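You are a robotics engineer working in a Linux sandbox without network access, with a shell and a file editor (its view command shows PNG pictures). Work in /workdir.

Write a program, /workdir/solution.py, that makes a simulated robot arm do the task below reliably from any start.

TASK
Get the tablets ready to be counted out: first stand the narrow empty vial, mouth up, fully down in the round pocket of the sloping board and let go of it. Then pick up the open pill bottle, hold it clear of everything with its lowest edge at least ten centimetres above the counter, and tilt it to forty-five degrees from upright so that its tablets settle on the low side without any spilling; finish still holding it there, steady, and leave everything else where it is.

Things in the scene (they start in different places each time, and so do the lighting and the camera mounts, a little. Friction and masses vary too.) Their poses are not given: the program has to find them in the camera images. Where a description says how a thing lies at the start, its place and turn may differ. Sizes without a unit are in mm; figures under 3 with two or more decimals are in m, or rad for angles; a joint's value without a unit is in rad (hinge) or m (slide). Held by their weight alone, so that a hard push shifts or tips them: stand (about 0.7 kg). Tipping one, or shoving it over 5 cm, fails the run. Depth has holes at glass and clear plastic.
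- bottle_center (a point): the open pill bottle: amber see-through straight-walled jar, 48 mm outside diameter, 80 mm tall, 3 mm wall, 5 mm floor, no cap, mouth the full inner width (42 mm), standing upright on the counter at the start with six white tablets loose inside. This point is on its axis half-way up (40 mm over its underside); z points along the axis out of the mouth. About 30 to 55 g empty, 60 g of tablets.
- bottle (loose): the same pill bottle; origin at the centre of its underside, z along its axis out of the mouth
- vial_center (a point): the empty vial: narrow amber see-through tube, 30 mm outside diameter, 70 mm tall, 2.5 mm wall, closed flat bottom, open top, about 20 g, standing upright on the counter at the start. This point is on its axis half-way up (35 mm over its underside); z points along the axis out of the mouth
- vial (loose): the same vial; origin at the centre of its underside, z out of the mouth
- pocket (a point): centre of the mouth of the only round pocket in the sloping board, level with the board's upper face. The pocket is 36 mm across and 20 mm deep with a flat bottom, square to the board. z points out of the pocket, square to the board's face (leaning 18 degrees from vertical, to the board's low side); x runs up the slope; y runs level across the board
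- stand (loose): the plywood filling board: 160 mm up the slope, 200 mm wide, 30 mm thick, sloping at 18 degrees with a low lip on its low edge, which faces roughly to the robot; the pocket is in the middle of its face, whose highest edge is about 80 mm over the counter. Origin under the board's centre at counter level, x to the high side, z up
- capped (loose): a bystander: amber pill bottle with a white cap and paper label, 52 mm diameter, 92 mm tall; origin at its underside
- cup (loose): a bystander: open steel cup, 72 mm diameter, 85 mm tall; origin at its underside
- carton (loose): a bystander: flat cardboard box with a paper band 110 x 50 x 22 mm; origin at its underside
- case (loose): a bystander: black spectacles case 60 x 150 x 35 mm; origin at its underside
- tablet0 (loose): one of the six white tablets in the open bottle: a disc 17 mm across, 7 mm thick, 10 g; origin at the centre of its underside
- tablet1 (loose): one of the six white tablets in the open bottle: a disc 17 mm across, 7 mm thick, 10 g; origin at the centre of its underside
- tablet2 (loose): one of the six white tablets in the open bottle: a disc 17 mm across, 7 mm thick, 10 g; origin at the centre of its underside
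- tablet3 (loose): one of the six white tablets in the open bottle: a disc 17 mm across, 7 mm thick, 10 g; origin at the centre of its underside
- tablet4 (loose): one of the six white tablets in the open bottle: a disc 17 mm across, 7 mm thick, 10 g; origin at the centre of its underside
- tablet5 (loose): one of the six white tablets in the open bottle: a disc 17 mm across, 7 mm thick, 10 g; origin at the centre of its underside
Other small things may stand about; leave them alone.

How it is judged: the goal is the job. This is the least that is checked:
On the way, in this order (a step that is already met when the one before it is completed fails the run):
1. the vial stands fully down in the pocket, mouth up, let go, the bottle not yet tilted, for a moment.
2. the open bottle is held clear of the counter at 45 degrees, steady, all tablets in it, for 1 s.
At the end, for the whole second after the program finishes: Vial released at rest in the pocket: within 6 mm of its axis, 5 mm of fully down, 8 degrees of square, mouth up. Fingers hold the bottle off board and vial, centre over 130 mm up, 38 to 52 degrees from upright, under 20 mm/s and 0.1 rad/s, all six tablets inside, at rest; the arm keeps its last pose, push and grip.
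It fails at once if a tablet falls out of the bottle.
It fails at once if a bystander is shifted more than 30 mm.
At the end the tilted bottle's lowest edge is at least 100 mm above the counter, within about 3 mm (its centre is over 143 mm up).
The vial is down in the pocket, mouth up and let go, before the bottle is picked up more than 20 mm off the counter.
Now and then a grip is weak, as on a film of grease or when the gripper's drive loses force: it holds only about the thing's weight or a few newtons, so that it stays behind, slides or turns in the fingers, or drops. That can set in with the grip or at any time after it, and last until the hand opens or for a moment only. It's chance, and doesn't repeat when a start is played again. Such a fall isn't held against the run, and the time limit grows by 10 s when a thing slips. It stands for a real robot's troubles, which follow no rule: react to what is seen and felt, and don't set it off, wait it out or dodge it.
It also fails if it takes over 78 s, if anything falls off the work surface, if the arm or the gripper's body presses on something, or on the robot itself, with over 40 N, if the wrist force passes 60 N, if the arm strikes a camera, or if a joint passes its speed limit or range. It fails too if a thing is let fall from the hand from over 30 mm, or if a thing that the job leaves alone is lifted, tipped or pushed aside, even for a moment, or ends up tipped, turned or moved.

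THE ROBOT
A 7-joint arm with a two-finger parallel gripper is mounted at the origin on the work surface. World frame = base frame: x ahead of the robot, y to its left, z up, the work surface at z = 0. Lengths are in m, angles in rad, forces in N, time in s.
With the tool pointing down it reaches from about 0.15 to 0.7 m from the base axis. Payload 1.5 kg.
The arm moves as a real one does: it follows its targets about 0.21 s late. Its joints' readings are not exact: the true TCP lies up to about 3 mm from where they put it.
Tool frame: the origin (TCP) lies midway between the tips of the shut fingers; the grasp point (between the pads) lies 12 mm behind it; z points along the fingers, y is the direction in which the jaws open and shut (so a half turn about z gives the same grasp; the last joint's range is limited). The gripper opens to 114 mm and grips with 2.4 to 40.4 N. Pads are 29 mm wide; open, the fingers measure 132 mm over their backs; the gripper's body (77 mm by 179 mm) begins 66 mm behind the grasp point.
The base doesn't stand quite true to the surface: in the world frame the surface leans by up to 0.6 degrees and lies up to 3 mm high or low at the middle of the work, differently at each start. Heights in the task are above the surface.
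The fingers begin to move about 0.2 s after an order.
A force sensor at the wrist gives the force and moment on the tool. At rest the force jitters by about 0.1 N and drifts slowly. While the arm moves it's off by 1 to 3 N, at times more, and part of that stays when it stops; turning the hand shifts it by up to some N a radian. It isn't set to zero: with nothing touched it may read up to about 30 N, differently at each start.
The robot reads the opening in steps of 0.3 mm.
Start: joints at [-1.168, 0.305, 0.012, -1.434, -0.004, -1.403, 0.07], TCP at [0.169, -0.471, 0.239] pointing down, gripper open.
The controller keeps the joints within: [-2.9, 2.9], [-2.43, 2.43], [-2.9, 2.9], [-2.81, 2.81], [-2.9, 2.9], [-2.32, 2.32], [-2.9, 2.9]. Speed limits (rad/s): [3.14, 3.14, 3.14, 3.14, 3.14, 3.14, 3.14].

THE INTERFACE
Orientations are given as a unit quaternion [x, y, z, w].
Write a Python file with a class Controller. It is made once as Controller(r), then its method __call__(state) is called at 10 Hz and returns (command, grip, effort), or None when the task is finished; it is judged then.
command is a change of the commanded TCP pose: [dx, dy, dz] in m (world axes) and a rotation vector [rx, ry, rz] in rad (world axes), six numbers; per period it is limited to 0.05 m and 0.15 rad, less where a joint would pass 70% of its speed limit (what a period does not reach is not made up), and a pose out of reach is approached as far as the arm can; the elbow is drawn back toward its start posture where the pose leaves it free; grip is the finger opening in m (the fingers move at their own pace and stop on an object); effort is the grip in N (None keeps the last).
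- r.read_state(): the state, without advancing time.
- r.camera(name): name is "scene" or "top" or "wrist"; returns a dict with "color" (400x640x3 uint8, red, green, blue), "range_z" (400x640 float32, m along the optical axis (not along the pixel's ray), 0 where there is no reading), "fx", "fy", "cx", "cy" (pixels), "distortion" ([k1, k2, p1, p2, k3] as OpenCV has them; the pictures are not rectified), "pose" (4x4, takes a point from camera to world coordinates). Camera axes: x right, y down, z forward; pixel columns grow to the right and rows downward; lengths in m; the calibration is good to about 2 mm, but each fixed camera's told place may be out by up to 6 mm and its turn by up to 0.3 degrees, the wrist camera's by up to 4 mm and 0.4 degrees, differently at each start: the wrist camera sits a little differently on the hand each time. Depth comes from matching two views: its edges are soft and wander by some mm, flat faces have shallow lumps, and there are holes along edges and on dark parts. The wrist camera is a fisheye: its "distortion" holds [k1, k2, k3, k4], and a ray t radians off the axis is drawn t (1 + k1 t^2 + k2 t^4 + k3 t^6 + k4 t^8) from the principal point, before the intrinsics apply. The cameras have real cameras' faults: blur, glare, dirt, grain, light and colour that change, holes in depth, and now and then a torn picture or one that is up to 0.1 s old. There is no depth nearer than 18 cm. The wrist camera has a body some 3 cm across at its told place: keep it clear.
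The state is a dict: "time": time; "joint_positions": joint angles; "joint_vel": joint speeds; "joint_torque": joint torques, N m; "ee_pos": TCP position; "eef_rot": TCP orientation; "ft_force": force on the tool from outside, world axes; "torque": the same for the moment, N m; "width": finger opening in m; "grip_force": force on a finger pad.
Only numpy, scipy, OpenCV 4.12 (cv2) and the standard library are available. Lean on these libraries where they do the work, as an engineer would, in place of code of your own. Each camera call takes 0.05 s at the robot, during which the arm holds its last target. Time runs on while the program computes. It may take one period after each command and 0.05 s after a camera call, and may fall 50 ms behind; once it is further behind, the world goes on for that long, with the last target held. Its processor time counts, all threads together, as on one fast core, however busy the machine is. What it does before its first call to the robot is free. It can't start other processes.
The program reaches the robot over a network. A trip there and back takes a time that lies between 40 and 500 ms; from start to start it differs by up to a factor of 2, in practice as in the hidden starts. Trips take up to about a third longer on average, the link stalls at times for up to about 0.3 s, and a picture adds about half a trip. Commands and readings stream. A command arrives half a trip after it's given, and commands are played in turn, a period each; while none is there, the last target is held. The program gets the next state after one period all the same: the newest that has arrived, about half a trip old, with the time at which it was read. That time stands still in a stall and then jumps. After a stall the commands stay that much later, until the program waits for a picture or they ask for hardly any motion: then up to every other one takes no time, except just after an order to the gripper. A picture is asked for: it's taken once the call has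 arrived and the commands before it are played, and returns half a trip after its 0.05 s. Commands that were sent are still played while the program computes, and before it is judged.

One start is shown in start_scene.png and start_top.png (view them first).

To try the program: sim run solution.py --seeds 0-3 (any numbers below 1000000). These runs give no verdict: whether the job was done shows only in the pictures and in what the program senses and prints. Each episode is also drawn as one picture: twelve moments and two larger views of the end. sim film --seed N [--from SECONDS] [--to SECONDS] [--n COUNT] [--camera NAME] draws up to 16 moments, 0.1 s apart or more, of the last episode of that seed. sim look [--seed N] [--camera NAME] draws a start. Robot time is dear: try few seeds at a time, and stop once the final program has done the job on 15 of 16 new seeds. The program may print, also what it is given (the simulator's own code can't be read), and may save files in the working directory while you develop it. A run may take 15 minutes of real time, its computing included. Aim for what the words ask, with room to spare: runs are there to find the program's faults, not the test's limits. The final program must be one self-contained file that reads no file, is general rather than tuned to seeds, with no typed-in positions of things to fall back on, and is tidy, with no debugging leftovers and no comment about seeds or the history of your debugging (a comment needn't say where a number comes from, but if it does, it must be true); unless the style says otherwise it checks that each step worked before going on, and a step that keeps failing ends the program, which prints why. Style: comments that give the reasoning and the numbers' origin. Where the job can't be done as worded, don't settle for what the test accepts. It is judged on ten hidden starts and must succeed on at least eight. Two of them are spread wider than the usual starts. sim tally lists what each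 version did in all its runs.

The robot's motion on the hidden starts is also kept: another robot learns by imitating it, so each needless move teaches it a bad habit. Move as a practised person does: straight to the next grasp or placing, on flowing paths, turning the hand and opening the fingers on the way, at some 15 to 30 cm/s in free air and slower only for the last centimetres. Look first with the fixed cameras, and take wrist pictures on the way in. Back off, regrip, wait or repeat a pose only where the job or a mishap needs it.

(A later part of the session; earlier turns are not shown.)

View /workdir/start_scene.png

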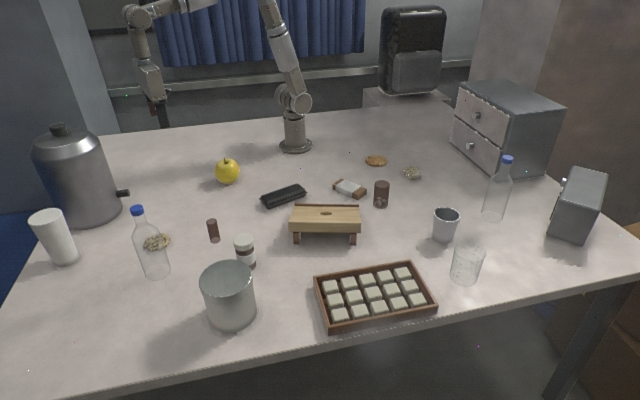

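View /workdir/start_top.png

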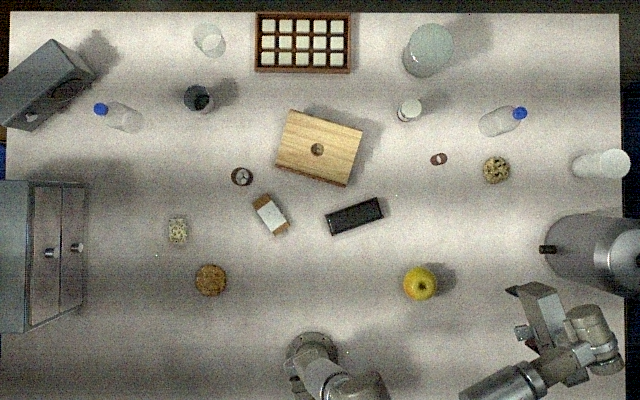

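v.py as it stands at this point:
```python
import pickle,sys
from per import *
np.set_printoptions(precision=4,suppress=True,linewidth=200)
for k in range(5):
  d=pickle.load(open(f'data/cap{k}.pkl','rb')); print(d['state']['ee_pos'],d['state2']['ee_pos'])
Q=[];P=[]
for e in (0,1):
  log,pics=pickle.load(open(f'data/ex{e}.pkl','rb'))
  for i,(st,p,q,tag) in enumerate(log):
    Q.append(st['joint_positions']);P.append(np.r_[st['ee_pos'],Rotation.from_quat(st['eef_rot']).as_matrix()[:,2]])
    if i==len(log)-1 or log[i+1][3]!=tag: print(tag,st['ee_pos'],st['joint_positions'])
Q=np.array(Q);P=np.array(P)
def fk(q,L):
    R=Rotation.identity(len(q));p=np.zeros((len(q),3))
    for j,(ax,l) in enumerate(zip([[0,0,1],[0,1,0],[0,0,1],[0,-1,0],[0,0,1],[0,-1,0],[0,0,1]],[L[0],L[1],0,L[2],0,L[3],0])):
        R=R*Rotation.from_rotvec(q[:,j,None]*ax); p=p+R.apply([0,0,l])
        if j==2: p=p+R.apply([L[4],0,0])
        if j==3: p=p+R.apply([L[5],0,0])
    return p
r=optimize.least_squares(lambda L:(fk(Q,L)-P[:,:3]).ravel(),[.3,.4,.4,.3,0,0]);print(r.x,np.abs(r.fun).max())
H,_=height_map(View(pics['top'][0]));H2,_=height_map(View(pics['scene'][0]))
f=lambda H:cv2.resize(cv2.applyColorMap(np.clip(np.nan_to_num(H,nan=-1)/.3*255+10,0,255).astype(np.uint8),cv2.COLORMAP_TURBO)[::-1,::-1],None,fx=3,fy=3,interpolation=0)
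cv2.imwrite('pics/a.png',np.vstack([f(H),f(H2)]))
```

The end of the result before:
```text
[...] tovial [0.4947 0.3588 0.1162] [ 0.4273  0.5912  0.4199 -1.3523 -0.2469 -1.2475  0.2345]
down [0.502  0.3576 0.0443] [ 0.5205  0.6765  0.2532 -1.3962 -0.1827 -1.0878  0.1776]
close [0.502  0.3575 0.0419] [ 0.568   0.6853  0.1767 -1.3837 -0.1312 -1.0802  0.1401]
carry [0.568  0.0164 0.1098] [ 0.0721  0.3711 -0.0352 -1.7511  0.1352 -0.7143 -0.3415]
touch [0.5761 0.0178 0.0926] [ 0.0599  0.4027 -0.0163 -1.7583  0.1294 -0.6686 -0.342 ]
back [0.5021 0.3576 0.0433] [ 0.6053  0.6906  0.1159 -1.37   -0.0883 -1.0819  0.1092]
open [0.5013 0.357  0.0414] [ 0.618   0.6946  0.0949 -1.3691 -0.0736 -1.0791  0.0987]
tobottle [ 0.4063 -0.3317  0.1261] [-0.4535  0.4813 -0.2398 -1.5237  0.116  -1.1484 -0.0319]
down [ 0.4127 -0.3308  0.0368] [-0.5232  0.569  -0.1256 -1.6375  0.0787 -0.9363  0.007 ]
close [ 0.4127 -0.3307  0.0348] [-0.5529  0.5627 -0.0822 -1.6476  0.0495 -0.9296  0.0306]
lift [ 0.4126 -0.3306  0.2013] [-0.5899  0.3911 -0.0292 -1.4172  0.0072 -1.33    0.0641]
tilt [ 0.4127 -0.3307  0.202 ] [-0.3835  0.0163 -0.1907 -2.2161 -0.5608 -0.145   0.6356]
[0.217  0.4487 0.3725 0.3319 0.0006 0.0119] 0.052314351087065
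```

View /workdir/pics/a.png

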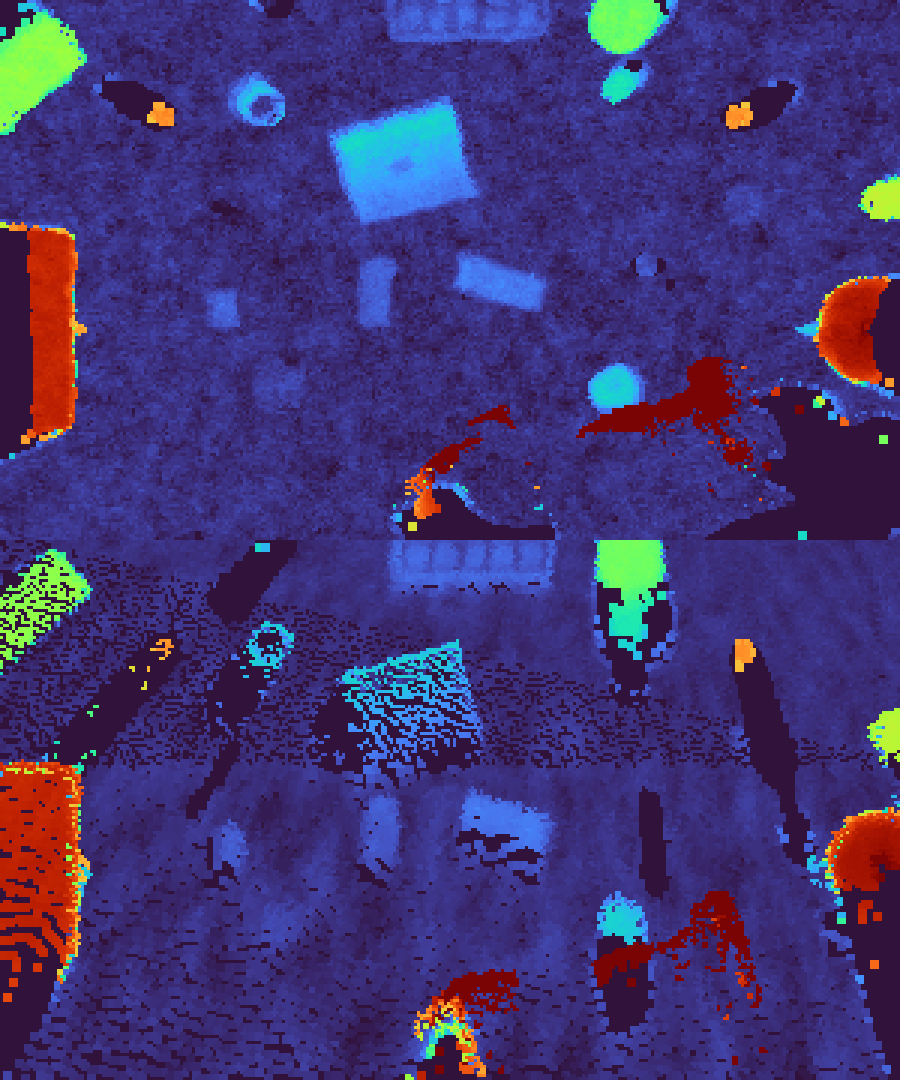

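```bash
cd /workdir; cat > solution.py <<'E'
"""Stand the vial in the board's pocket, then hold the open pill bottle at 45 degrees.

The amber tubes are found by the holes that their walls leave in the depth pictures: unlike
their colour, these keep their shape in glare and in dim light. The fixed cameras give places
good to about a centimetre, and the wrist camera refines each one on the way in. The pocket has
only 3 mm of play, less than the wrist camera's mounting error, so the held vial and the pocket
are measured in one and the same picture, where that error cancels.

Lengths are in m, angles in rad, forces in N. Sizes come from the task text unless noted.
"""
from collections import namedtuple

import cv2
import numpy as np
from scipy import ndimage, optimize
from scipy.spatial.transform import Rotation, Slerp

cv2.setNumThreads(1)  # all threads' time is charged, so more of them gain nothing

X, Y, Z = np.eye(3)
PERIOD = 0.1

# grasp_height is the fingertips' height over the tube's underside. The vial sticks out 40 mm, so
# the tips stay 20 mm off the board when it is seated. The bottle is taken deeper, near its centre
# of mass, but with its rim still in the wrist camera's view. The vial's grip is light so that it
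# would slide in the fingers sooner than shove the stand.
Tube = namedtuple("Tube", "name radius height wall grasp_height effort")
VIAL = Tube("vial", 0.015, 0.070, 0.0025, 0.040, 10.0)
BOTTLE = Tube("bottle", 0.024, 0.080, 0.003, 0.035, 25.0)
Pose = namedtuple("Pose", "base axis")  # of a tube or of the pocket's mouth: centre and direction

SLOPE = np.radians(18)
BOARD_HALF = np.array([0.080, 0.100])
POCKET_HEIGHT = 0.080 - BOARD_HALF[0] * np.sin(SLOPE)  # half the board below its highest edge
POCKET_RADIUS, POCKET_DEPTH = 0.018, 0.020
TILT = np.radians(45)
HOLD_HEIGHT = 0.140  # of the tilted bottle's lowest edge: 40 mm more than is asked

# The wrist camera in the tool frame, worked out from its told pose and the arm's state at rest.
CAMERA_PLACE = np.array([0.0804, 0.0, -0.1647])
CAMERA_TURN = Rotation.from_euler("ZX", [90, -16.48], degrees=True)

FAST, NEAR, TURN = 0.28, 0.12, 1.0  # speeds: in free air, beside things (m/s), turning (rad/s)
FINGER_GAP = 0.016  # each side of a tube; three times the worst error of the wrist camera's place
REACH = 0.78  # things beyond it cannot be the job's: the arm reaches about 0.7 m
ATTEMPTS = 4


class Mishap(Exception):
    """A step did not work, and may be tried again."""


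class Failure(Exception):
    """The job cannot be finished."""


# ---------------------------------------------------------------- geometry

def unit(v):
    return v / np.linalg.norm(v)


def frame(axis, ahead=X):
    """Rotation matrix with its z along axis and its x as near to ahead as can be."""
    if abs(axis @ ahead) > 0.99:
        ahead = np.roll(ahead, 1)
    x = unit(ahead - axis * (axis @ ahead))
    return np.c_[x, np.cross(axis, x), axis]


def level(heading):
    return np.array([np.cos(heading), np.sin(heading), 0.0])


def bearing(v):
    return np.arctan2(v[1], v[0])


def angle(a, b):
    return np.arccos(np.clip(a @ b, -1, 1))


def hand_along(axis, heading):
    """The hand pointing against axis, with its camera on the side of heading."""
    return Rotation.from_matrix(frame(-axis, level(heading)))


def rims(tube, pose, radius, count=32):
    """Points on circles of this radius at both ends of a tube, 2 x count x 3."""
    t = np.linspace(0, 2 * np.pi, count, endpoint=False)
    ring = radius * np.c_[np.cos(t), np.sin(t)] @ frame(pose.axis)[:, :2].T
    return pose.base + np.array([ring, ring + pose.axis * tube.height])


def square(reach, step, normal=Z):
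    """A square grid of offsets in the plane of this normal, n x n x 3."""
    k = np.arange(-reach, reach + step / 2, step)
    return np.stack(np.meshgrid(k, k, indexing="ij"), -1) @ frame(normal)[:, :2].T


def drop_onto(plane, point):
    """The point of the plane straight under or over this one."""
    return point + Z * ((plane.base - point) @ plane.axis) / plane.axis[2]


def fit_plane(points, guess, bands):
    """Fit a plane to the points within ever narrower bands round the guess."""
    plane = guess
    for band in bands:
        near = points[np.abs((points - plane.base) @ plane.axis) < band]
        if len(near) < 100:
            raise Mishap("too little depth on a surface")
        normal = np.linalg.eigh(np.cov(near.T))[1][:, 0]
        plane = Pose(near.mean(0), normal * np.sign(normal[2]))
    return Pose(drop_onto(plane, guess.base), plane.axis)


class View:
    """One picture with its camera model."""

    def __init__(self, shot):
        self.shot = shot
        self.color, self.depth = shot["color"], shot["range_z"]
        self.holes = (self.depth <= 0).astype(np.float32)
        self.K = np.array([[shot["fx"], 0, shot["cx"]], [0, shot["fy"], shot["cy"]], [0, 0, 1]])
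        self.distortion = np.asarray(shot["distortion"], float)
        self.lens = cv2.fisheye if len(self.distortion) == 4 else cv2
        self.R, self.t = shot["pose"][:3, :3], shot["pose"][:3, 3]

    def in_tool_frame(self):
        """The same wrist picture, for measuring what the hand holds."""
        view = View(self.shot)
        view.R, view.t = CAMERA_TURN.as_matrix(), CAMERA_PLACE
        return view

    def project(self, points):
        local = ((points - self.t) @ self.R).reshape(-1, 1, 3)
        pixels = self.lens.projectPoints(local, np.zeros(3), np.zeros(3), self.K, self.distortion)[0]
        return pixels.reshape(points.shape[:-1] + (2,))

    def rays(self, pixels):
        """Directions through the pixels, scaled to unit depth."""
        flat = self.lens.undistortPoints(pixels.reshape(-1, 1, 2).astype(float), self.K, self.distortion)
        return np.c_[flat[:, 0], np.ones(len(flat))] @ self.R.T

    def cloud(self, step):
        v, u = np.multiply(np.nonzero(self.depth[::step, ::step] > 0), step)
        if not len(u):
            raise Mishap("a picture has no depth")
        return self.t + self.rays(np.c_[u, v]) * self.depth[v, u, None]

    def surface(self, guess, radius):
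        """The flat surface round guess.base."""
        points = self.cloud(3)
        near = np.linalg.norm(points - guess.base, axis=1) < radius
        return fit_plane(points[near], guess, (0.018, 0.008, 0.004, 0.002))


def sample(image, pixels, order=1):
    return ndimage.map_coordinates(image, [pixels[..., 1], pixels[..., 0]], order=order, mode="nearest")


# ---------------------------------------------------------------- the tubes

def hole_match(view, tube, pose, shifts):
    """How well the depth holes match the tube's wall at each shift of its pose (1 is perfect).

    The score is the share of holes on the wall less their share beside it and in the window where
    one looks straight through, so that holes of another size, as from glare or glass, score low.
    """
    outer, inner = (view.project(rims(tube, pose, r)) for r in (tube.radius, tube.radius - tube.wall))
    band = 5 if view.lens is cv2.fisheye else 2  # pixels: about 3 to 5 mm in each camera
    corner = np.floor(outer.min((0, 1))).astype(int) - band - 1
    size = np.ceil(outer.max((0, 1))).astype(int) + band + 2 - corner

    def fill(pixels):
        hull = cv2.convexHull(np.rint((pixels.reshape(-1, 2) - corner) * 16).astype(np.int32))
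        return cv2.fillConvexPoly(np.zeros(size[::-1], np.uint8), hull, 1, shift=4)

    body = fill(outer)
    wall = body & ~(fill(inner[0]) & fill(inner[1]))
    beside = cv2.dilate(body, np.ones((2 * band + 1,) * 2, np.uint8)) - wall
    template = (wall / max(wall.sum(), 1) - beside / beside.sum()).astype(np.float32)
    middle = pose.base + pose.axis * tube.height / 2
    moved = view.project(middle + shifts) - view.project(middle)
    pad = int(np.abs(moved).max()) + 2
    patch = cv2.getRectSubPix(view.holes, (size + 2 * pad).tolist(), (corner + (size - 1) / 2).tolist())
    return sample(cv2.matchTemplate(patch, template, cv2.TM_CCORR), moved + pad)


def best_shift(views, tube, pose, shifts):
    """The best score over the shifts, averaged over the views, and the pose that gets it."""
    scores = [hole_match(view, tube, pose, shifts) for view in views]
    if len(views) > 1:  # the cameras disagree by some millimetres: allow each one grid step
        scores = [ndimage.maximum_filter(score, 3) for score in scores]
    score = np.mean(scores, 0)
    best = np.unravel_index(score.argmax(), score.shape)
    return score[best], Pose(pose.base + shifts[best], pose.axis)


def hole_rays(view, tube):
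    """Rays through those depth holes that are roughly as large as the tube would look."""
    speck = np.ones((2, 2), np.uint8)
    holes = cv2.morphologyEx(cv2.morphologyEx(view.holes.astype(np.uint8), cv2.MORPH_OPEN, speck),
                             cv2.MORPH_CLOSE, speck)
    _, _, stats, centres = cv2.connectedComponentsWithStats(holes)
    rays = view.rays(np.nan_to_num(centres))
    depth = view.t[2] / np.maximum(-rays[:, 2], 1e-3)
    share = stats[:, cv2.CC_STAT_AREA] * (depth / view.K[0, 0]) ** 2 / (2 * tube.radius * tube.height)
    return rays[(share > 0.1) & (share < 5)]


def find_standing(views, tube):
    """The best score and pose for the tube standing on the counter."""
    found = [(0.0, None)]
    for view in views:
        for ray in hole_rays(view, tube):
            base = (view.t + ray * (tube.height / 2 - view.t[2]) / ray[2]) * [1, 1, 0]
            if base[0] > 0 and np.linalg.norm(base) < REACH:
                found.append(best_shift(views, tube, Pose(base, Z), square(0.030, 0.002)))
    return max(found, key=lambda f: f[0])


def outline(view, tube, pose):
    """Points along the tube's silhouette, some 3 pixels apart, and their outward pixel normals."""
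    points = rims(tube, pose, tube.radius, 48).reshape(-1, 3)
    pixels = view.project(points)
    hull = cv2.convexHull(pixels.astype(np.float32), returnPoints=False)[:, 0]
    loop = np.r_[hull, hull[0]]
    edges = np.diff(pixels[loop], axis=0)
    lengths = np.linalg.norm(edges, axis=1)
    along = np.r_[0, np.cumsum(lengths)]
    stops = np.arange(1.0, along[-1], 3.0)
    normals = (edges[:, ::-1] * [1, -1] / lengths[:, None])[np.searchsorted(along, stops) - 1]
    return np.transpose([np.interp(stops, along, c) for c in points[loop].T]), normals


def hole_edges(holes, pixels, normals, reach):
    """Distance along each normal to the nearest place where the hole ends; nan if none in reach."""
    steps = np.arange(-reach, reach + 0.1, 0.5)
    profile = sample(holes, pixels[:, None] + steps[:, None] * normals[:, None]) - 0.5
    inside, outside = profile[:, :-1], profile[:, 1:]
    place = steps[:-1] + 0.5 * inside / np.maximum(inside - outside, 1e-6)
    place = np.where((inside > 0) & (outside <= 0), place, np.inf)
    nearest = place[np.arange(len(place)), np.abs(place).argmin(1)]
    return np.where(np.isfinite(nearest), nearest, np.nan)


def fit_held(view, tube, prior, spread, start=(0, 0, 0, 0)):
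    """Fit the silhouette of a held tube in the tool frame.

    The flat pads leave it four freedoms: x, y (only through the camera's error), z and a turn
    about the jaws' axis. spread is how far each is expected to lie from the prior. Where the
    fingers cover the outline no edge is found. Returns the number of edge points that fit, and
    the pose.
    """
    holes = cv2.GaussianBlur(cv2.medianBlur(view.holes, 3), (0, 0), 0.8)
    pivot = -0.012 * Z  # the grasp point

    def place(change, points):
        return Rotation.from_rotvec(change[3] * Y).apply(points - pivot) + pivot + change[:3]

    def pose_at(change):
        return Pose(place(change, prior.base), Rotation.from_rotvec(change[3] * Y).apply(prior.axis))

    change = np.array(start, float)
    for reach in (14, 6, 3):
        points, normals = outline(view, tube, pose_at(change))
        pixels = view.project(points)
        gaps = hole_edges(holes, pixels, normals, reach)
        seen = ~np.isnan(gaps)
        if seen.sum() < 10:
            return 0, prior
        at_prior = Rotation.from_rotvec(-change[3] * Y).apply(points[seen] - pivot - change[:3]) + pivot
        edge = (pixels + gaps[:, None] * normals)[seen]

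        def misfit(c):
            off = ((view.project(place(c, at_prior)) - edge) * normals[seen]).sum(1)
            # Far edges, such as the fingers', count for little; neighbouring points err together.
            return np.r_[0.5 * np.arcsinh(off), c / spread]

        change = optimize.least_squares(misfit, change, x_scale=spread, max_nfev=12).x
    points, normals = outline(view, tube, pose_at(change))
    return int((np.abs(hole_edges(holes, view.project(points), normals, 3)) < 1.2).sum()), pose_at(change)


def track_held(view, tube, held, edges):
    """The held tube's pose now, and whether it has slipped since it showed that many edge points."""
    count, pose = fit_held(view, tube, held, np.array([0.0004, 0.001, 0.0004, 0.005]))
    if count > 0.8 * edges and np.linalg.norm(pose.base - held.base) < 0.0015:
        return pose, False
    loose = np.array([0.003, 0.001, 0.015, 0.2])
    count, pose = max((fit_held(view, tube, held, loose, (0, 0, slide, turn))
                       for slide in (0, 0.012, 0.024) for turn in (0, -0.25, 0.25, -0.5, 0.5)),
                      key=lambda f: f[0])
    if count < 0.4 * edges:
        raise Mishap(f"the {tube.name} is not to be seen in the hand")
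    return pose, np.linalg.norm(pose.base - held.base) > 0.004 or angle(pose.axis, held.axis) > 0.06


# ---------------------------------------------------------------- the board and the other things

def find_pocket(view, guess):
    """The pocket's mouth in a wrist picture, to about half a millimetre."""
    face = view.surface(guess, 0.065)
    step, reach = 0.0005, 0.050
    grid = face.base + square(reach, step, face.axis)
    pixels = view.project(grid)
    depth = sample(view.depth, pixels, order=0)
    seen = (depth > 0).astype(np.float32)
    # Under the face, as a share of the pocket's depth: 1 on its floor, 0 on the face.
    sunk = (depth / ((grid - view.t) @ view.R[:, 2]) - 1) * ((view.t - face.base) @ face.axis) / POCKET_DEPTH
    sunk = (np.clip(sunk, 0, 1) * seen).astype(np.float32)

    # What the pocket should look like: each ray goes in until it meets the floor or the far wall.
    offsets = square(POCKET_RADIUS + 0.005, step, face.axis)
    sight = (face.base - view.t) / ((view.t - face.base) @ face.axis) + face.axis
    model = np.mean([(np.linalg.norm(offsets, axis=-1) < POCKET_RADIUS)
                     & (np.linalg.norm(offsets + sight * d, axis=-1) < POCKET_RADIUS)
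                     for d in np.linspace(0, POCKET_DEPTH, 9)], 0).astype(np.float32)

    def correlate(image, kernel):
        return cv2.filter2D(image, -1, kernel.astype(np.float32), borderType=cv2.BORDER_CONSTANT)

    window = np.linalg.norm(offsets, axis=-1) < POCKET_RADIUS + 0.005
    count = correlate(seen, window)
    error = correlate(sunk ** 2, window) - 2 * correlate(sunk, model) + correlate(seen, model ** 2)
    error = np.where(count > 0.6 * window.sum(), error / np.maximum(count, 1), 1)
    best = np.unravel_index(error.argmin(), error.shape)
    if error[best] > 0.12:  # a flat face would give about 0.45
        raise Mishap("the pocket is not to be seen")
    return Pose(grid[best], face.axis)


class Scene:
    """Heights over the counter from the fixed cameras, for finding the board and keeping clear."""

    CELL, ORIGIN, SHAPE = 0.005, np.array([-0.05, -0.75]), (180, 300)

    def __init__(self, views, tcp):
        self.xy = self.ORIGIN + self.CELL * np.stack(np.indices(self.SHAPE), -1)
        top, side = (self.height_map(view, tcp) for view in views)
        self.pocket = self.find_board(np.where(np.isnan(top), side, top))
        # The side view catches thin rims that the top view blurs. The median removes stray points.
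        self.heights = cv2.medianBlur(np.nan_to_num(np.fmax(top, side)), 3)
        self.tubes = {}

    def cells(self, points):
        return np.rint((points[..., :2] - self.ORIGIN) / self.CELL).astype(int)

    def height_map(self, view, tcp):
        points = view.cloud(2)
        cells = self.cells(points)
        # The arm itself is in the pictures, over the line from its base to the hand.
        nearest = np.clip(points[:, :2] @ tcp[:2] / (tcp[:2] @ tcp[:2]), 0, 1)[:, None] * tcp[:2]
        arm = (np.linalg.norm(points[:, :2] - nearest, axis=1) < 0.14) & (points[:, 2] > 0.11)
        keep = ((cells >= 0) & (cells < self.SHAPE)).all(1) & ~arm
        points, cells = points[keep], cells[keep]
        counter = fit_plane(points[::7], Pose(np.zeros(3), Z), (0.025, 0.012, 0.006))
        heights = np.full(self.SHAPE, np.nan, np.float32)
        np.fmax.at(heights, tuple(cells.T), (points - counter.base) @ counter.axis)
        gap, source = ndimage.distance_transform_edt(np.isnan(heights), return_indices=True)
        return np.where(gap <= 1.5, heights[tuple(source)], np.nan)

    def find_board(self, heights):
        """Match the board's ramp as five level strips, then fit its outline."""
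        rise = np.tan(SLOPE)
        strips = np.linspace(-0.06, 0.06, 5)
        layers = [(np.abs(heights - POCKET_HEIGHT - u * rise) < 0.011).astype(np.float32) for u in strips]
        offsets = square(0.13, self.CELL)
        matches = []
        for yaw in np.radians(np.arange(-60, 61, 15)):  # the low edge faces roughly to the robot
            up, across = offsets @ level(yaw), offsets @ level(yaw + np.pi / 2)
            masks = [(np.abs(up - u) < 0.015) & (np.abs(across) < BOARD_HALF[1]) for u in strips]
            score = np.mean([cv2.filter2D(layer, -1, mask / mask.sum(), borderType=cv2.BORDER_CONSTANT)
                             for layer, mask in zip(layers, masks)], 0)
            matches.append((score.max(), yaw, self.xy.reshape(-1, 2)[score.argmax()]))
        score, yaw, centre = max(matches, key=lambda m: m[0])
        if score < 0.5:
            raise Mishap("the board is not to be seen")
        up, across = ((self.xy - centre) @ level(a)[:2] for a in (yaw, yaw + np.pi / 2))
        face = ((np.abs(up) < BOARD_HALF[0] + 0.01) & (np.abs(across) < BOARD_HALF[1] + 0.02)
                & (np.abs(heights - POCKET_HEIGHT - up * rise) < 0.014) & (heights > 0.022))
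        face = ndimage.binary_opening(face, iterations=2)
        centre, _, degrees = cv2.minAreaRect(self.xy[face].astype(np.float32))
        yaw += (np.radians(degrees) - yaw + np.pi / 4) % (np.pi / 2) - np.pi / 4
        return Pose(np.r_[centre, POCKET_HEIGHT], Z * np.cos(SLOPE) - level(yaw) * np.sin(SLOPE))

    def obstacles(self, handled):
        """Heights of all but the tube being handled. The tubes are drawn in, as depth misses them."""
        heights = self.heights.copy()
        for tube, pose in self.tubes.items():
            distance = np.linalg.norm(self.xy - (pose.base + pose.axis * tube.height / 2)[:2], axis=-1)
            if tube is not handled:
                heights[distance < tube.radius + 0.01] = pose.base[2] + tube.height
        return heights

    def travel_height(self, start, end, handled, hanging):
        """The TCP height that passes 35 mm over all on the way, with a load hanging this far below."""
        heights, line = self.obstacles(handled), end[:2] - start[:2]
        along = np.clip((self.xy - start[:2]) @ line / max(line @ line, 1e-9), 0, 1)
        distance = np.linalg.norm(self.xy - start[:2] - along[..., None] * line, axis=-1)
        under_fingers = heights[distance < 0.070].max(initial=0.08)  # at least the board's height
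        under_body = heights[distance < 0.125].max(initial=0)
        return max(under_fingers + hanging, under_body - 0.065) + 0.035

    def crowding(self, tube, tcp, turns):
        """For each turn of the hand at this place, how much it would crowd other things."""
        def slab(xs, ys, z):
            return np.stack(np.meshgrid(xs, ys, z), -1).reshape(-1, 3)

        inner = tube.radius + FINGER_GAP
        hand = np.vstack([slab([-0.015, 0, 0.015], np.outer([-1, 1], [inner, inner + 0.012]), [0, -0.03]),
                          slab(np.linspace(-0.039, 0.039, 5), np.linspace(-0.09, 0.09, 13), -0.065),
                          slab([0.065, 0.1], [-0.02, 0.02], -0.145)])  # fingers, body, camera
        points = np.array([tcp + turn.apply(hand) for turn in turns])
        i, j = np.moveaxis(np.clip(self.cells(points), 0, np.subtract(self.SHAPE, 1)), -1, 0)
        heights, cost = self.obstacles(tube), 0
        for cells in range(1, 8):  # one point for every 5 mm that is missing from 35 mm of room
            disc = cv2.getStructuringElement(cv2.MORPH_ELLIPSE, (2 * cells + 1,) * 2)
            overlap = cv2.dilate(heights, disc)[i, j] - points[..., 2]
            cost = cost + np.clip(1 + overlap.max(1) / 0.010, 0, 1)
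        return cost


# ---------------------------------------------------------------- the job

class Controller:
    """Runs the job as a generator that yields one pose change per period."""

    def __init__(self, r):
        self.robot = r
        self.job = self.run()
        self.state = None
        self.pos = self.rot = None  # the commanded pose
        self.grip, self.effort = 2 * VIAL.radius + 2 * FINGER_GAP, VIAL.effort
        self.scene = None
        self.tube = None  # the tube in the hand, its pose in the tool frame, and its edge count
        self.held, self.edges = None, 0

    def __call__(self, state):
        self.state = state
        if self.pos is None:
            self.pos, self.rot = state["ee_pos"].copy(), Rotation.from_quat(state["eef_rot"])
        try:
            return next(self.job), self.grip, self.effort
        except StopIteration:
            print("done")
        except Failure as failure:
            print("stopped:", failure)
        return None

    # ---- motion

    def step(self, pos, rot):
        """Command one period, and notice at once if the load is gone."""
        change = np.r_[pos - self.pos, (rot * self.rot.inv()).as_rotvec()]
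        self.pos, self.rot = pos, rot
        yield change
        if self.tube and self.state["width"] < 2 * self.tube.radius - 0.008:
            name, self.tube = self.tube.name, None
            raise Mishap(f"the {name} has left the fingers")

    def wait(self, periods):
        for _ in range(periods):
            yield from self.step(self.pos, self.rot)

    def move(self, *legs, blend=4):
        """Flow through (position, orientation, speed) legs.

        A moving average over `blend` periods rounds the corners and ramps the speed. A push of
        15 N, far above the sensor's error in motion, means a collision and stops the move.
        """
        times, places, turns = [0.0], [self.pos], [self.rot]
        for pos, rot, speed in legs:
            times.append(times[-1] + max(np.linalg.norm(pos - places[-1]) / speed,
                                         (rot * turns[-1].inv()).magnitude() / TURN, 1e-3))
            places.append(pos)
            turns.append(rot)
        t = np.clip(np.arange(2 - blend, np.ceil(times[-1] / PERIOD) + blend) * PERIOD, 0, times[-1])
        path = np.transpose([np.interp(t, times, c) for c in np.transpose(places)])
        turning = Slerp(times, Rotation.concatenate(turns))(t)
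        forces = [self.state["ft_force"]] * 5
        for k in range(len(t) - blend + 1):
            yield from self.step(path[k:k + blend].mean(0), turning[k:k + blend].mean())
            forces.append(self.state["ft_force"])
            push = forces[-1] - forces[-6]
            if np.linalg.norm(push) > 15 and push @ (self.pos - self.state["ee_pos"]) < 0:
                yield from self.step(self.state["ee_pos"] + 0.005 * unit(push), self.rot)
                raise Mishap("the hand met something")

    def travel(self, goal, rot, handled, leave=None):
        """Legs that go up (first to `leave`), over everything and to goal."""
        start = self.pos if leave is None else leave
        hanging = self.held.base[2] if self.tube else 0.0
        height = self.scene.travel_height(start, goal, handled, hanging)
        legs = [] if leave is None else [(leave, self.rot, NEAR)]
        if np.linalg.norm((goal - start)[:2]) > 0.04:
            if start[2] < height:
                legs.append((np.r_[start[:2], height], self.rot, 0.8 * FAST))
            if goal[2] < height:
                legs.append((np.r_[goal[:2], height], rot, FAST))
        return legs + [(goal, rot, FAST)]

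    def settle(self, within):
        """Wait for the lagging arm to come this near to its target."""
        for _ in range(8):
            if np.linalg.norm(self.state["ee_pos"] - self.pos) < within:
                return
            yield from self.wait(1)

    def anchor(self, axes=1.0):
        """Take the measured pose of the resting arm as the commanded one.

        Commands are only changes, and the reading at the start lies some mm off the arm's target.
        """
        self.pos = self.pos + axes * (self.state["ee_pos"] - self.pos)

    def look(self, camera="wrist"):
        view = View(self.robot.camera(camera))
        self.state = self.robot.read_state()
        return view

    def lower(self, goal, direction, rim=0.0):
        """Put the load down at goal, or up to 4 mm beyond; return how far short of goal it stopped.

        Contact shows about 0.4 s late and the arm is stiff (3 N/mm, measured), so the speed falls
        to 12 mm/s for the last 4 mm, and to 35 mm/s from where a rim could be met.
        """
        rest = self.state["ft_force"]
        forces = [rest] * 4
        while True:
            left = (goal - self.pos) @ direction
            if left < -0.004:
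                yield from self.wait(4)
                break
            speed = 0.012 if left < 0.004 else 0.035 if left < rim + 0.004 else 0.06
            yield from self.step(self.pos + direction * speed * PERIOD, self.rot)
            forces.append(self.state["ft_force"])
            if (forces[-5] - forces[-1]) @ direction > 2.5:
                break
        short = (goal - self.state["ee_pos"]) @ direction
        # Take back what the arm has not yet followed, so that it only just presses.
        ahead = (self.pos - self.state["ee_pos"]) @ direction
        yield from self.step(self.pos - direction * max(ahead - 0.001, 0), self.rot)
        return short

    def let_go(self, tube):
        self.tube, self.grip = None, 2 * (tube.radius + FINGER_GAP)
        for _ in range(15):
            yield from self.wait(1)
            if self.state["width"] > 2 * tube.radius + 0.010:
                return
        raise Failure("the fingers do not open")

    # ---- steps

    def survey(self):
        """Find the board and both tubes with the fixed cameras."""
        views = [self.look("top"), self.look("scene")]
        self.scene = Scene(views, self.state["ee_pos"])
        for tube in (VIAL, BOTTLE):
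            score, self.scene.tubes[tube] = find_standing(views, tube)
            if score < 0.42:  # in practice the right tube scored 0.55 or more, other holes up to 0.41
                raise Mishap(f"the {tube.name} is not to be seen")
        yield from ()

    def pick(self, tube, heading, leave=None):
        """Go to the standing tube, sight it on the way down and close on it."""
        pose = self.scene.tubes[tube]
        offsets = np.radians(np.arange(-90, 91, 15))
        turns = [hand_along(Z, heading + offset) for offset in offsets]
        cost = self.scene.crowding(tube, pose.base + Z * tube.grasp_height, turns) + 1.5 * np.abs(offsets)
        rot = turns[cost.argmin()]
        self.grip, self.effort = 2 * (tube.radius + FINGER_GAP), tube.effort
        hover = pose.base + Z * (tube.height + 0.050)
        yield from self.move(*self.travel(hover + 0.06 * Z, rot, tube, leave), (hover, rot, 0.15), blend=5)

        view = self.look()
        counter = view.surface(Pose(pose.base, Z), 0.12)
        score, pose = best_shift([view], tube, counter, square(0.030, 0.0005, counter.axis))
        if score < 0.6:
            raise Mishap(f"the {tube.name} is not where it was seen")
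        self.scene.tubes[tube] = pose
        self.anchor(X + Y)  # the arm is still sinking
        yield from self.move((pose.base + Z * (tube.height + 0.025), rot, NEAR),
                             (pose.base + Z * tube.grasp_height, rot, NEAR), blend=3)

        self.grip = 0.0
        for _ in range(15):
            width = self.state["width"]
            yield from self.wait(1)
            if width < 2 * tube.radius + 0.012 and self.state["grip_force"] > 1:
                break
        view = self.look()
        self.anchor()
        if abs(self.state["width"] - 2 * tube.radius) > 0.004:
            raise Mishap(f"the fingers did not close on the {tube.name}")
        # It still stands on the counter, which fixes its height and lean in the hand.
        hand = view.in_tool_frame()
        to_tool = hand.R @ view.R.T
        counter = view.surface(counter, 0.12)
        base = hand.t + to_tool @ (drop_onto(counter, pose.base) - view.t)
        self.edges, self.held = fit_held(hand, tube, Pose(base, to_tool @ counter.axis),
                                         np.array([0.004, 0.004, 0.0003, 0.01]))
        if self.edges < 20:
            raise Mishap(f"the {tube.name} is not to be seen in the hand")
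        self.tube = tube

    def carrying(self, pose, heading):
        """The hand's position and orientation that put the held tube at pose."""
        rot = Rotation.from_matrix(frame(-pose.axis, level(heading)) @ frame(-self.held.axis).T)
        return pose.base - rot.apply(self.held.base), rot

    def insert(self):
        """Carry the vial to the pocket, seat it and let go."""
        pocket = self.scene.pocket
        normal, heading = pocket.axis, bearing(-pocket.axis)
        # 65 mm out and 15 mm down the slope, the camera sees the whole pocket past the vial.
        sight = pocket.base + 0.065 * normal - 0.015 * frame(normal, Z)[:, 0]
        pos, rot = self.carrying(Pose(sight, normal), heading)
        yield from self.move(*self.travel(pos + 0.03 * normal, rot, VIAL, self.pos + 0.015 * Z),
                             (pos, rot, NEAR), blend=5)
        yield from self.settle(0.008)

        view = self.look()
        self.held, _ = track_held(view.in_tool_frame(), VIAL, self.held, self.edges)
        pocket = self.scene.pocket = find_pocket(view, pocket)
        normal = pocket.axis
        floor = Pose(pocket.base - POCKET_DEPTH * normal, normal)
        seat, rot = self.carrying(floor, heading)
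        # The commanded orientation also lies a little off the measured one.
        rot = rot * Rotation.from_quat(self.state["eef_rot"]).inv() * self.rot
        yield from self.move((seat + (POCKET_DEPTH + 0.030) * normal, rot, NEAR),
                             (seat + (POCKET_DEPTH + 0.006) * normal, rot, 0.07), blend=3)
        short = yield from self.lower(seat, -normal, POCKET_DEPTH)
        if short > 0.008:
            raise Mishap("the vial met the pocket's rim")
        yield from self.let_go(VIAL)
        self.scene.tubes[VIAL] = floor

        yield from self.move((self.pos + 0.050 * normal, self.rot, 0.15), blend=3)
        score, seen = best_shift([self.look()], VIAL, floor, square(0.020, 0.0005, normal))
        if score < 0.5 or np.linalg.norm(seen.base - floor.base) > 0.006:
            raise Mishap("the vial does not stand square in the pocket")

    def tilt(self):
        """Lift the bottle, tilt it and see that it stays so."""
        start = self.scene.tubes[BOTTLE].base
        heading = bearing(start)
        # Tilting sideways keeps the wrist far from its singularity and lays the bottle on the lower
        # finger, where its weight cannot turn it. The hand leans to the middle of the counter.
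        side = level(heading - np.copysign(np.pi / 2, heading))
        axis = Z * np.cos(TILT) + side * np.sin(TILT)
        lowest = max(HOLD_HEIGHT, self.scene.travel_height(start, start + 0.06 * side, BOTTLE, 0.0))
        pos, rot = self.carrying(Pose(start + Z * (lowest + BOTTLE.radius * np.sin(TILT)), axis), heading)
        pos[:2] = self.pos[:2]
        yield from self.move((self.pos + 0.015 * Z, self.rot, 0.08), (self.pos + 0.07 * Z, self.rot, 0.18),
                             (pos - 0.02 * Z, hand_along(Z, heading), 0.18), (pos, rot, 0.018), blend=5)
        yield from self.wait(16)  # the arm's lag, then the second that it must be held
        self.held, slipped = track_held(self.look().in_tool_frame(), BOTTLE, self.held, self.edges)
        if slipped:
            raise Mishap("the bottle has slipped in the fingers")

    def run(self):
        try:
            yield from self.survey()
            yield from self.pick(VIAL, bearing(self.scene.tubes[VIAL].base))
            yield from self.insert()
            yield from self.pick(BOTTLE, bearing(self.scene.tubes[BOTTLE].base))
            yield from self.tilt()
        except Mishap as m:
            raise Failure(m)
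E
cat > dev_tail.py <<'E'

import pickle,os,traceback
np.set_printoptions(precision=4,suppress=True,linewidth=200)
_C=Controller; _ev=[]
def _wrap(name,fmt):
    f=globals()[name]
    def g(*a,**k):
        r=f(*a,**k); s=fmt(r,*a,**k)
        if s: print('  ',name,s)
        return r
    globals()[name]=g
_wrap('track_held',lambda r,v,t,h,e:f'{t.name} d={(r[0].base-h.base)*1000} ang={np.degrees(angle(r[0].axis,h.axis)):.1f} slipped={r[1]} base={r[0].base*1000} edges {e} now {fit_held(v,t,r[0],np.ones(4)*1e-4)[0]}')
_wrap('find_pocket',lambda r,v,g:f'{r.base} d={(r.base-g.base)*1000} ang={np.degrees(angle(r.axis,g.axis)):.1f}')
_wrap('best_shift',lambda r,vs,t,p,s:f'{t.name} {r[0]:.2f} {r[1].base} d={(r[1].base-p.base)*1000}' if len(vs)==1 and s.shape[0]>40 else '')
class Controller(_C):
    def __init__(s,r): super().__init__(r); s.log=[]; s.pics=[]
    def look(s,camera='wrist'):
        v=super().look(camera); s.pics.append((camera,v.shot,s.state,s.tube and s.tube.name,s.held and tuple(s.held),s.edges)); return v
    def lower(s,*a,**k):
        r=yield from super().lower(*a,**k); print('   lower short %.1f mm t=%.1f'%(r*1000,s.state['time'])); return r
    def __call__(s,st):
        try: c=super().__call__(st)
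        except Exception: traceback.print_exc(); print(traceback.format_exc()); c=None
        g=s.job; names=[]
        while g is not None and getattr(g,'gi_frame',None): names.append(g.gi_code.co_name); g=g.gi_yieldfrom
        s.log.append((st,s.pos.copy(),s.rot.as_quat(),'/'.join(names[1:-1]),s.grip))
        if c is None:
            key='%06d'%(abs(s.log[0][0]['ft_force'][0])*1e4); print('log',key,'t',st['time'],'q',st['joint_positions'])
            pickle.dump((s.log,s.pics),open(f'/workdir/data/r{key}.pkl','wb'))
        return c
E
python3 - <<'E'
from solution import *
print(CAMERA_TURN.as_matrix())
E
```

```text
[[ 1.66533454e-16 -9.58918817e-01 -2.83680636e-01]
 [ 1.00000000e+00  1.66533454e-16  2.77555756e-17]
 [ 0.00000000e+00 -2.83680636e-01  9.58918817e-01]]
```

```bash
cd /workdir; python3 - <<'E'
s=open('solution.py').read()
s=s.replace('''        # The commanded orientation also lies a little off the measured one.
        rot = rot * Rotation.from_quat(self.state["eef_rot"]).inv() * self.rot
''','')
s=s.replace('''    def anchor(self, axes=1.0):''','''    def anchor(self):''')
s=s.replace('''        self.pos = self.pos + axes * (self.state["ee_pos"] - self.pos)''','''        self.pos, self.rot = self.state["ee_pos"].copy(), Rotation.from_quat(self.state["eef_rot"])''')
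s=s.replace('''        self.anchor(X + Y)  # the arm is still sinking''','''        self.pos = np.r_[self.state["ee_pos"][:2], self.pos[2]]  # as anchor(), but it still sinks''')
s=s.replace('''            self.pos, self.rot = state["ee_pos"].copy(), Rotation.from_quat(state["eef_rot"])
''','''            self.anchor()
''')
open('solution.py','w').write(s)
E
cat > v.py <<'E'
import pickle,time
from solution import *
np.set_printoptions(precision=4,suppress=True,linewidth=200)
for k in range(16):
  d=pickle.load(open(f'data/cap{k}.pkl','rb')); t0=time.time()
  vs=[View(d['top']),View(d['scene'])]; sc=Scene(vs,d['state']['ee_pos']); o=[]
  for t in (VIAL,BOTTLE): s,sc.tubes[t]=find_standing(vs,t); o+=[round(s,2),sc.tubes[t].base[:2]]
  t1=time.time()-t0
  for t in (VIAL,BOTTLE):
    p=sc.tubes[t].base; off=np.radians(np.arange(-90,91,15)); c=sc.crowding(t,p+Z*t.grasp_height,[hand_along(Z,bearing(p)+a) for a in off]); i=(c+1.5*abs(off)).argmin()
    o+=[int(round(np.degrees(off[i]))),c[[6,i]].round(1)]
  o+=[round(sc.travel_height(d['state']['ee_pos'],sc.tubes[VIAL].base,VIAL,0),3),round(sc.travel_height(sc.pocket.base,sc.tubes[VIAL].base,VIAL,.04),3)]
  Rt=Rotation.from_quat(d['state']['eef_rot']).as_matrix()
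  print(k,sc.pocket.base[:2],round(np.degrees(bearing(-sc.pocket.axis))),*o,round(t1,2), (Rt.T@(d['wrist']['pose'][:3,3]-d['state']['ee_pos'])-CAMERA_PLACE).round(4)*1000)
for e in (0,1):
  log,pics=pickle.load(open(f'data/ex{e}.pkl','rb')); c,n,pv,pb=pics['info']
  for tube,shut,later in ((VIAL,'vialshut',('p100','p50off','p30','touch')),(BOTTLE,'bottleshut',('lifted','tilted'))):
    v=View(pics[shut][0]); h=v.in_tool_frame(); T=h.R@v.R.T; p=pics[shut][1]['ee_pos']*[1,1,0]; cn=v.surface(Pose(p,Z),.12)
    t0=time.time(); ed,held=fit_held(h,tube,Pose(h.t+T@(cn.base-v.t),T@cn.axis),np.array([.004,.004,.0003,.01])); print(shut,ed,held,time.time()-t0)
    for nme in later:
      h=View(pics[nme][0]).in_tool_frame(); t0=time.time(); r=track_held(h,tube,held,ed); print('  ',nme,r,time.time()-t0)
      print('      loose',fit_held(h,tube,held,np.array([0.003, 0.001, 0.015, 0.2])))
  for nme in ('p100','p50off'): t0=time.time(); print(find_pocket(View(pics[nme][0]),Pose(c,n)),time.time()-t0)
E
python3 v.py | sed 's/array//g'
```

```text
0 [0.5995 0.1026] -17 0.65 [0.4224 0.2967] 0.72 [ 0.513 -0.22 ] 0 [0. 0.] 0 [0. 0.] 0.115 0.155 0.82 [ 0.  -0.1  0. ]
1 [0.595  0.0837] 2 0.81 [0.3713 0.3888] 0.83 [ 0.4169 -0.3959] 0 [0. 0.] 0 [0. 0.] 0.115 0.155 0.7 [-0.  -0.3  0.1]
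2 [0.5684 0.0715] 14 0.73 [0.4982 0.3611] 0.7 [ 0.4094 -0.33  ] 0 [0. 0.] 0 [0. 0.] 0.115 0.155 0.74 [-0.   0.6  0.1]
3 [0.6016 0.0426] -13 0.71 [0.4186 0.2217] 0.73 [ 0.5155 -0.1891] 0 [0. 0.] 0 [0. 0.] 0.115 0.155 0.75 [-0.   0.8  0.1]
4 [ 0.6151 -0.0161] -15 0.76 [0.5004 0.3382] 0.82 [ 0.5761 -0.2155] 0 [0. 0.] 0 [0. 0.] 0.116 0.155 0.76 [ 0.  -0.5  0. ]
5 [0.684  0.1505] -9 0.72 [0.3999 0.3626] 0.77 [ 0.6089 -0.2512] 0 [0. 0.] 0 [0. 0.] 0.116 0.155 0.66 [-0. -0.  0.]
6 [ 0.6639 -0.0442] -5 0.75 [ 0.3659 -0.2749] 0.83 [0.4246 0.2523] 0 [0. 0.] 0 [0. 0.] 0.115 0.155 0.73 [-0.  -0.5  0.2]
7 [0.5989 0.075 ] -5 0.81 [ 0.6238 -0.2248] 0.8 [0.5114 0.3067] -30 [3. 0.] 0 [0. 0.] 0.115 0.155 0.67 [-0.   0.7  0.1]
8 [ 0.4987 -0.0344] 10 0.77 [ 0.3987 -0.2015] 0.8 [0.5669 0.2836] 0 [0. 0.] -15 [1.3 0.9] 0.115 0.155 0.75 [0.  0.9 0. ]
9 [ 0.5763 -0.0861] 5 0.58 [ 0.4558 -0.1759] 0.72 [0.4252 0.2228] 15 [1.7 0.6] 0 [0. 0.] 0.115 0.155 0.91 [ 0.1  0.6 -0. ]
10 [0.5358 0.0707] -13 0.61 [0.5524 0.3269] 0.81 [ 0.5117 -0.1385] -30 [2.6 0.2] 0 [0. 0.] 0.125 0.165 0.73 [-0.   0.7  0. ]
11 [0.6703 0.1152] -13 0.76 [0.5523 0.384 ] 0.83 [ 0.5457 -0.2154] 0 [0. 0.] 0 [0. 0.] 0.117 0.157 0.67 [-0.  -0.4  0. ]
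12 [ 0.4496 -0.0501] -15 0.8 [ 0.5542 -0.1874] 0.82 [0.5229 0.2476] 0 [0. 0.] 0 [0. 0.] 0.115 0.155 0.85 [ 0.  -0.1 -0. ]
13 [0.665  0.0275] -8 0.76 [0.5248 0.2479] 0.82 [ 0.4921 -0.3596] 0 [0. 0.] 0 [0. 0.] 0.115 0.155 0.65 [0.  0.6 0. ]
14 [0.6021 0.007 ] 16 0.8 [ 0.5252 -0.3656] 0.83 [0.6042 0.179 ] 0 [0. 0.] 75 [6. 0.] 0.115 0.155 0.7 [ 0.  -0.2 -0. ]
15 [ 0.5796 -0.0193] -14 0.75 [ 0.5331 -0.3557] 0.84 [0.6165 0.2409] 0 [0. 0.] 0 [0. 0.] 0.115 0.155 0.72 [-0.  -0.2  0. ]
vialshut 73 Pose(base=([0.0062, 0.0004, 0.0344]), axis=([ 0.0052,  0.0178, -0.9998])) 0.07400751113891602
   p100 (Pose(base=([0.0061, 0.0004, 0.0345]), axis=([ 0.0065,  0.0178, -0.9998])), False) 0.0347137451171875
      loose (72, Pose(base=([0.0057, 0.0004, 0.036 ]), axis=([-0.0034,  0.0178, -0.9998])))
   p50off (Pose(base=([0.0061, 0.0004, 0.0345]), axis=([ 0.0059,  0.0178, -0.9998])), False) 0.04192161560058594
      loose (72, Pose(base=([0.0057, 0.0004, 0.036 ]), axis=([-0.0042,  0.0178, -0.9998])))
   p30 (Pose(base=([0.0061, 0.0004, 0.0345]), axis=([ 0.0061,  0.0178, -0.9998])), False) 0.04106640815734863
      loose (72, Pose(base=([0.0057, 0.0004, 0.036 ]), axis=([-0.0042,  0.0178, -0.9998])))
   touch (Pose(base=([0.0061, 0.0004, 0.0345]), axis=([ 0.0065,  0.0178, -0.9998])), False) 0.045472145080566406
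      loose (75, Pose(base=([0.0056, 0.0004, 0.0359]), axis=([-0.002 ,  0.0178, -0.9998])))
bottleshut 114 Pose(base=([0.0044, 0.0004, 0.0301]), axis=([ 0.0008,  0.0174, -0.9998])) 0.05298018455505371
   lifted (Pose(base=([0.0045, 0.0004, 0.0301]), axis=([ 0.0011,  0.0174, -0.9998])), False) 0.04560232162475586
      loose (112, Pose(base=([0.0047, 0.0004, 0.0287]), axis=([ 0.0183,  0.0174, -0.9997])))
   tilted (Pose(base=([0.0043, 0.0004, 0.03  ]), axis=([ 0.0007,  0.0174, -0.9998])), False) 0.04331827163696289
      loose (111, Pose(base=([0.0045, 0.0004, 0.0287]), axis=([ 0.0162,  0.0174, -0.9997])))
Pose(base=([0.5913, 0.0994, 0.0581]), axis=([-0.3067,  0.0788,  0.9485])) 0.0989375114440918
Pose(base=([0.5918, 0.0994, 0.0581]), axis=([-0.3055,  0.078 ,  0.949 ])) 0.060103654861450195
vialshut 72 Pose(base=([ 0.0019, -0.0033,  0.0408]), axis=([ 0.0236,  0.0115, -0.9997])) 0.051712989807128906
   p100 (Pose(base=([ 0.0018, -0.0033,  0.0408]), axis=([ 0.0252,  0.0115, -0.9996])), False) 0.03993940353393555
      loose (67, Pose(base=([ 0.0018, -0.0033,  0.0402]), axis=([ 0.0321,  0.0115, -0.9994])))
   p50off (Pose(base=([ 0.0018, -0.0034,  0.0408]), axis=([ 0.0251,  0.0115, -0.9996])), False) 0.04461050033569336
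      loose (71, Pose(base=([ 0.0018, -0.0034,  0.0404]), axis=([ 0.03  ,  0.0115, -0.9995])))
   p30 (Pose(base=([ 0.0017, -0.0033,  0.0408]), axis=([ 0.0251,  0.0115, -0.9996])), False) 0.03728032112121582
      loose (72, Pose(base=([ 0.0018, -0.0033,  0.0402]), axis=([ 0.0318,  0.0115, -0.9994])))
   touch (Pose(base=([ 0.0018, -0.0033,  0.0408]), axis=([ 0.0247,  0.0115, -0.9996])), False) 0.037790536880493164
      loose (74, Pose(base=([ 0.0018, -0.0033,  0.0403]), axis=([ 0.0296,  0.0115, -0.9995])))
bottleshut 115 Pose(base=([-0.0003, -0.0028,  0.0325]), axis=([ 0.0142,  0.0007, -0.9999])) 0.05601692199707031
   lifted (Pose(base=([-0.0003, -0.0029,  0.0326]), axis=([ 0.0143,  0.0007, -0.9999])), False) 0.04005908966064453
      loose (112, Pose(base=([-0.0003, -0.0029,  0.0326]), axis=([ 0.0144,  0.0007, -0.9999])))
   tilted (Pose(base=([-0.0007, -0.0029,  0.0369]), axis=([ 0.0203,  0.0007, -0.9998])), np.True_) 0.9321000576019287
      loose (114, Pose(base=([-0.0007, -0.0029,  0.0368]), axis=([ 0.0213,  0.0007, -0.9998])))
Pose(base=([0.5734, 0.0666, 0.0553]), axis=([-0.2977, -0.0849,  0.9509])) 0.05346322059631348
Pose(base=([0.5729, 0.0672, 0.0548]), axis=([-0.2994, -0.0861,  0.9502])) 0.054833412170410156
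```

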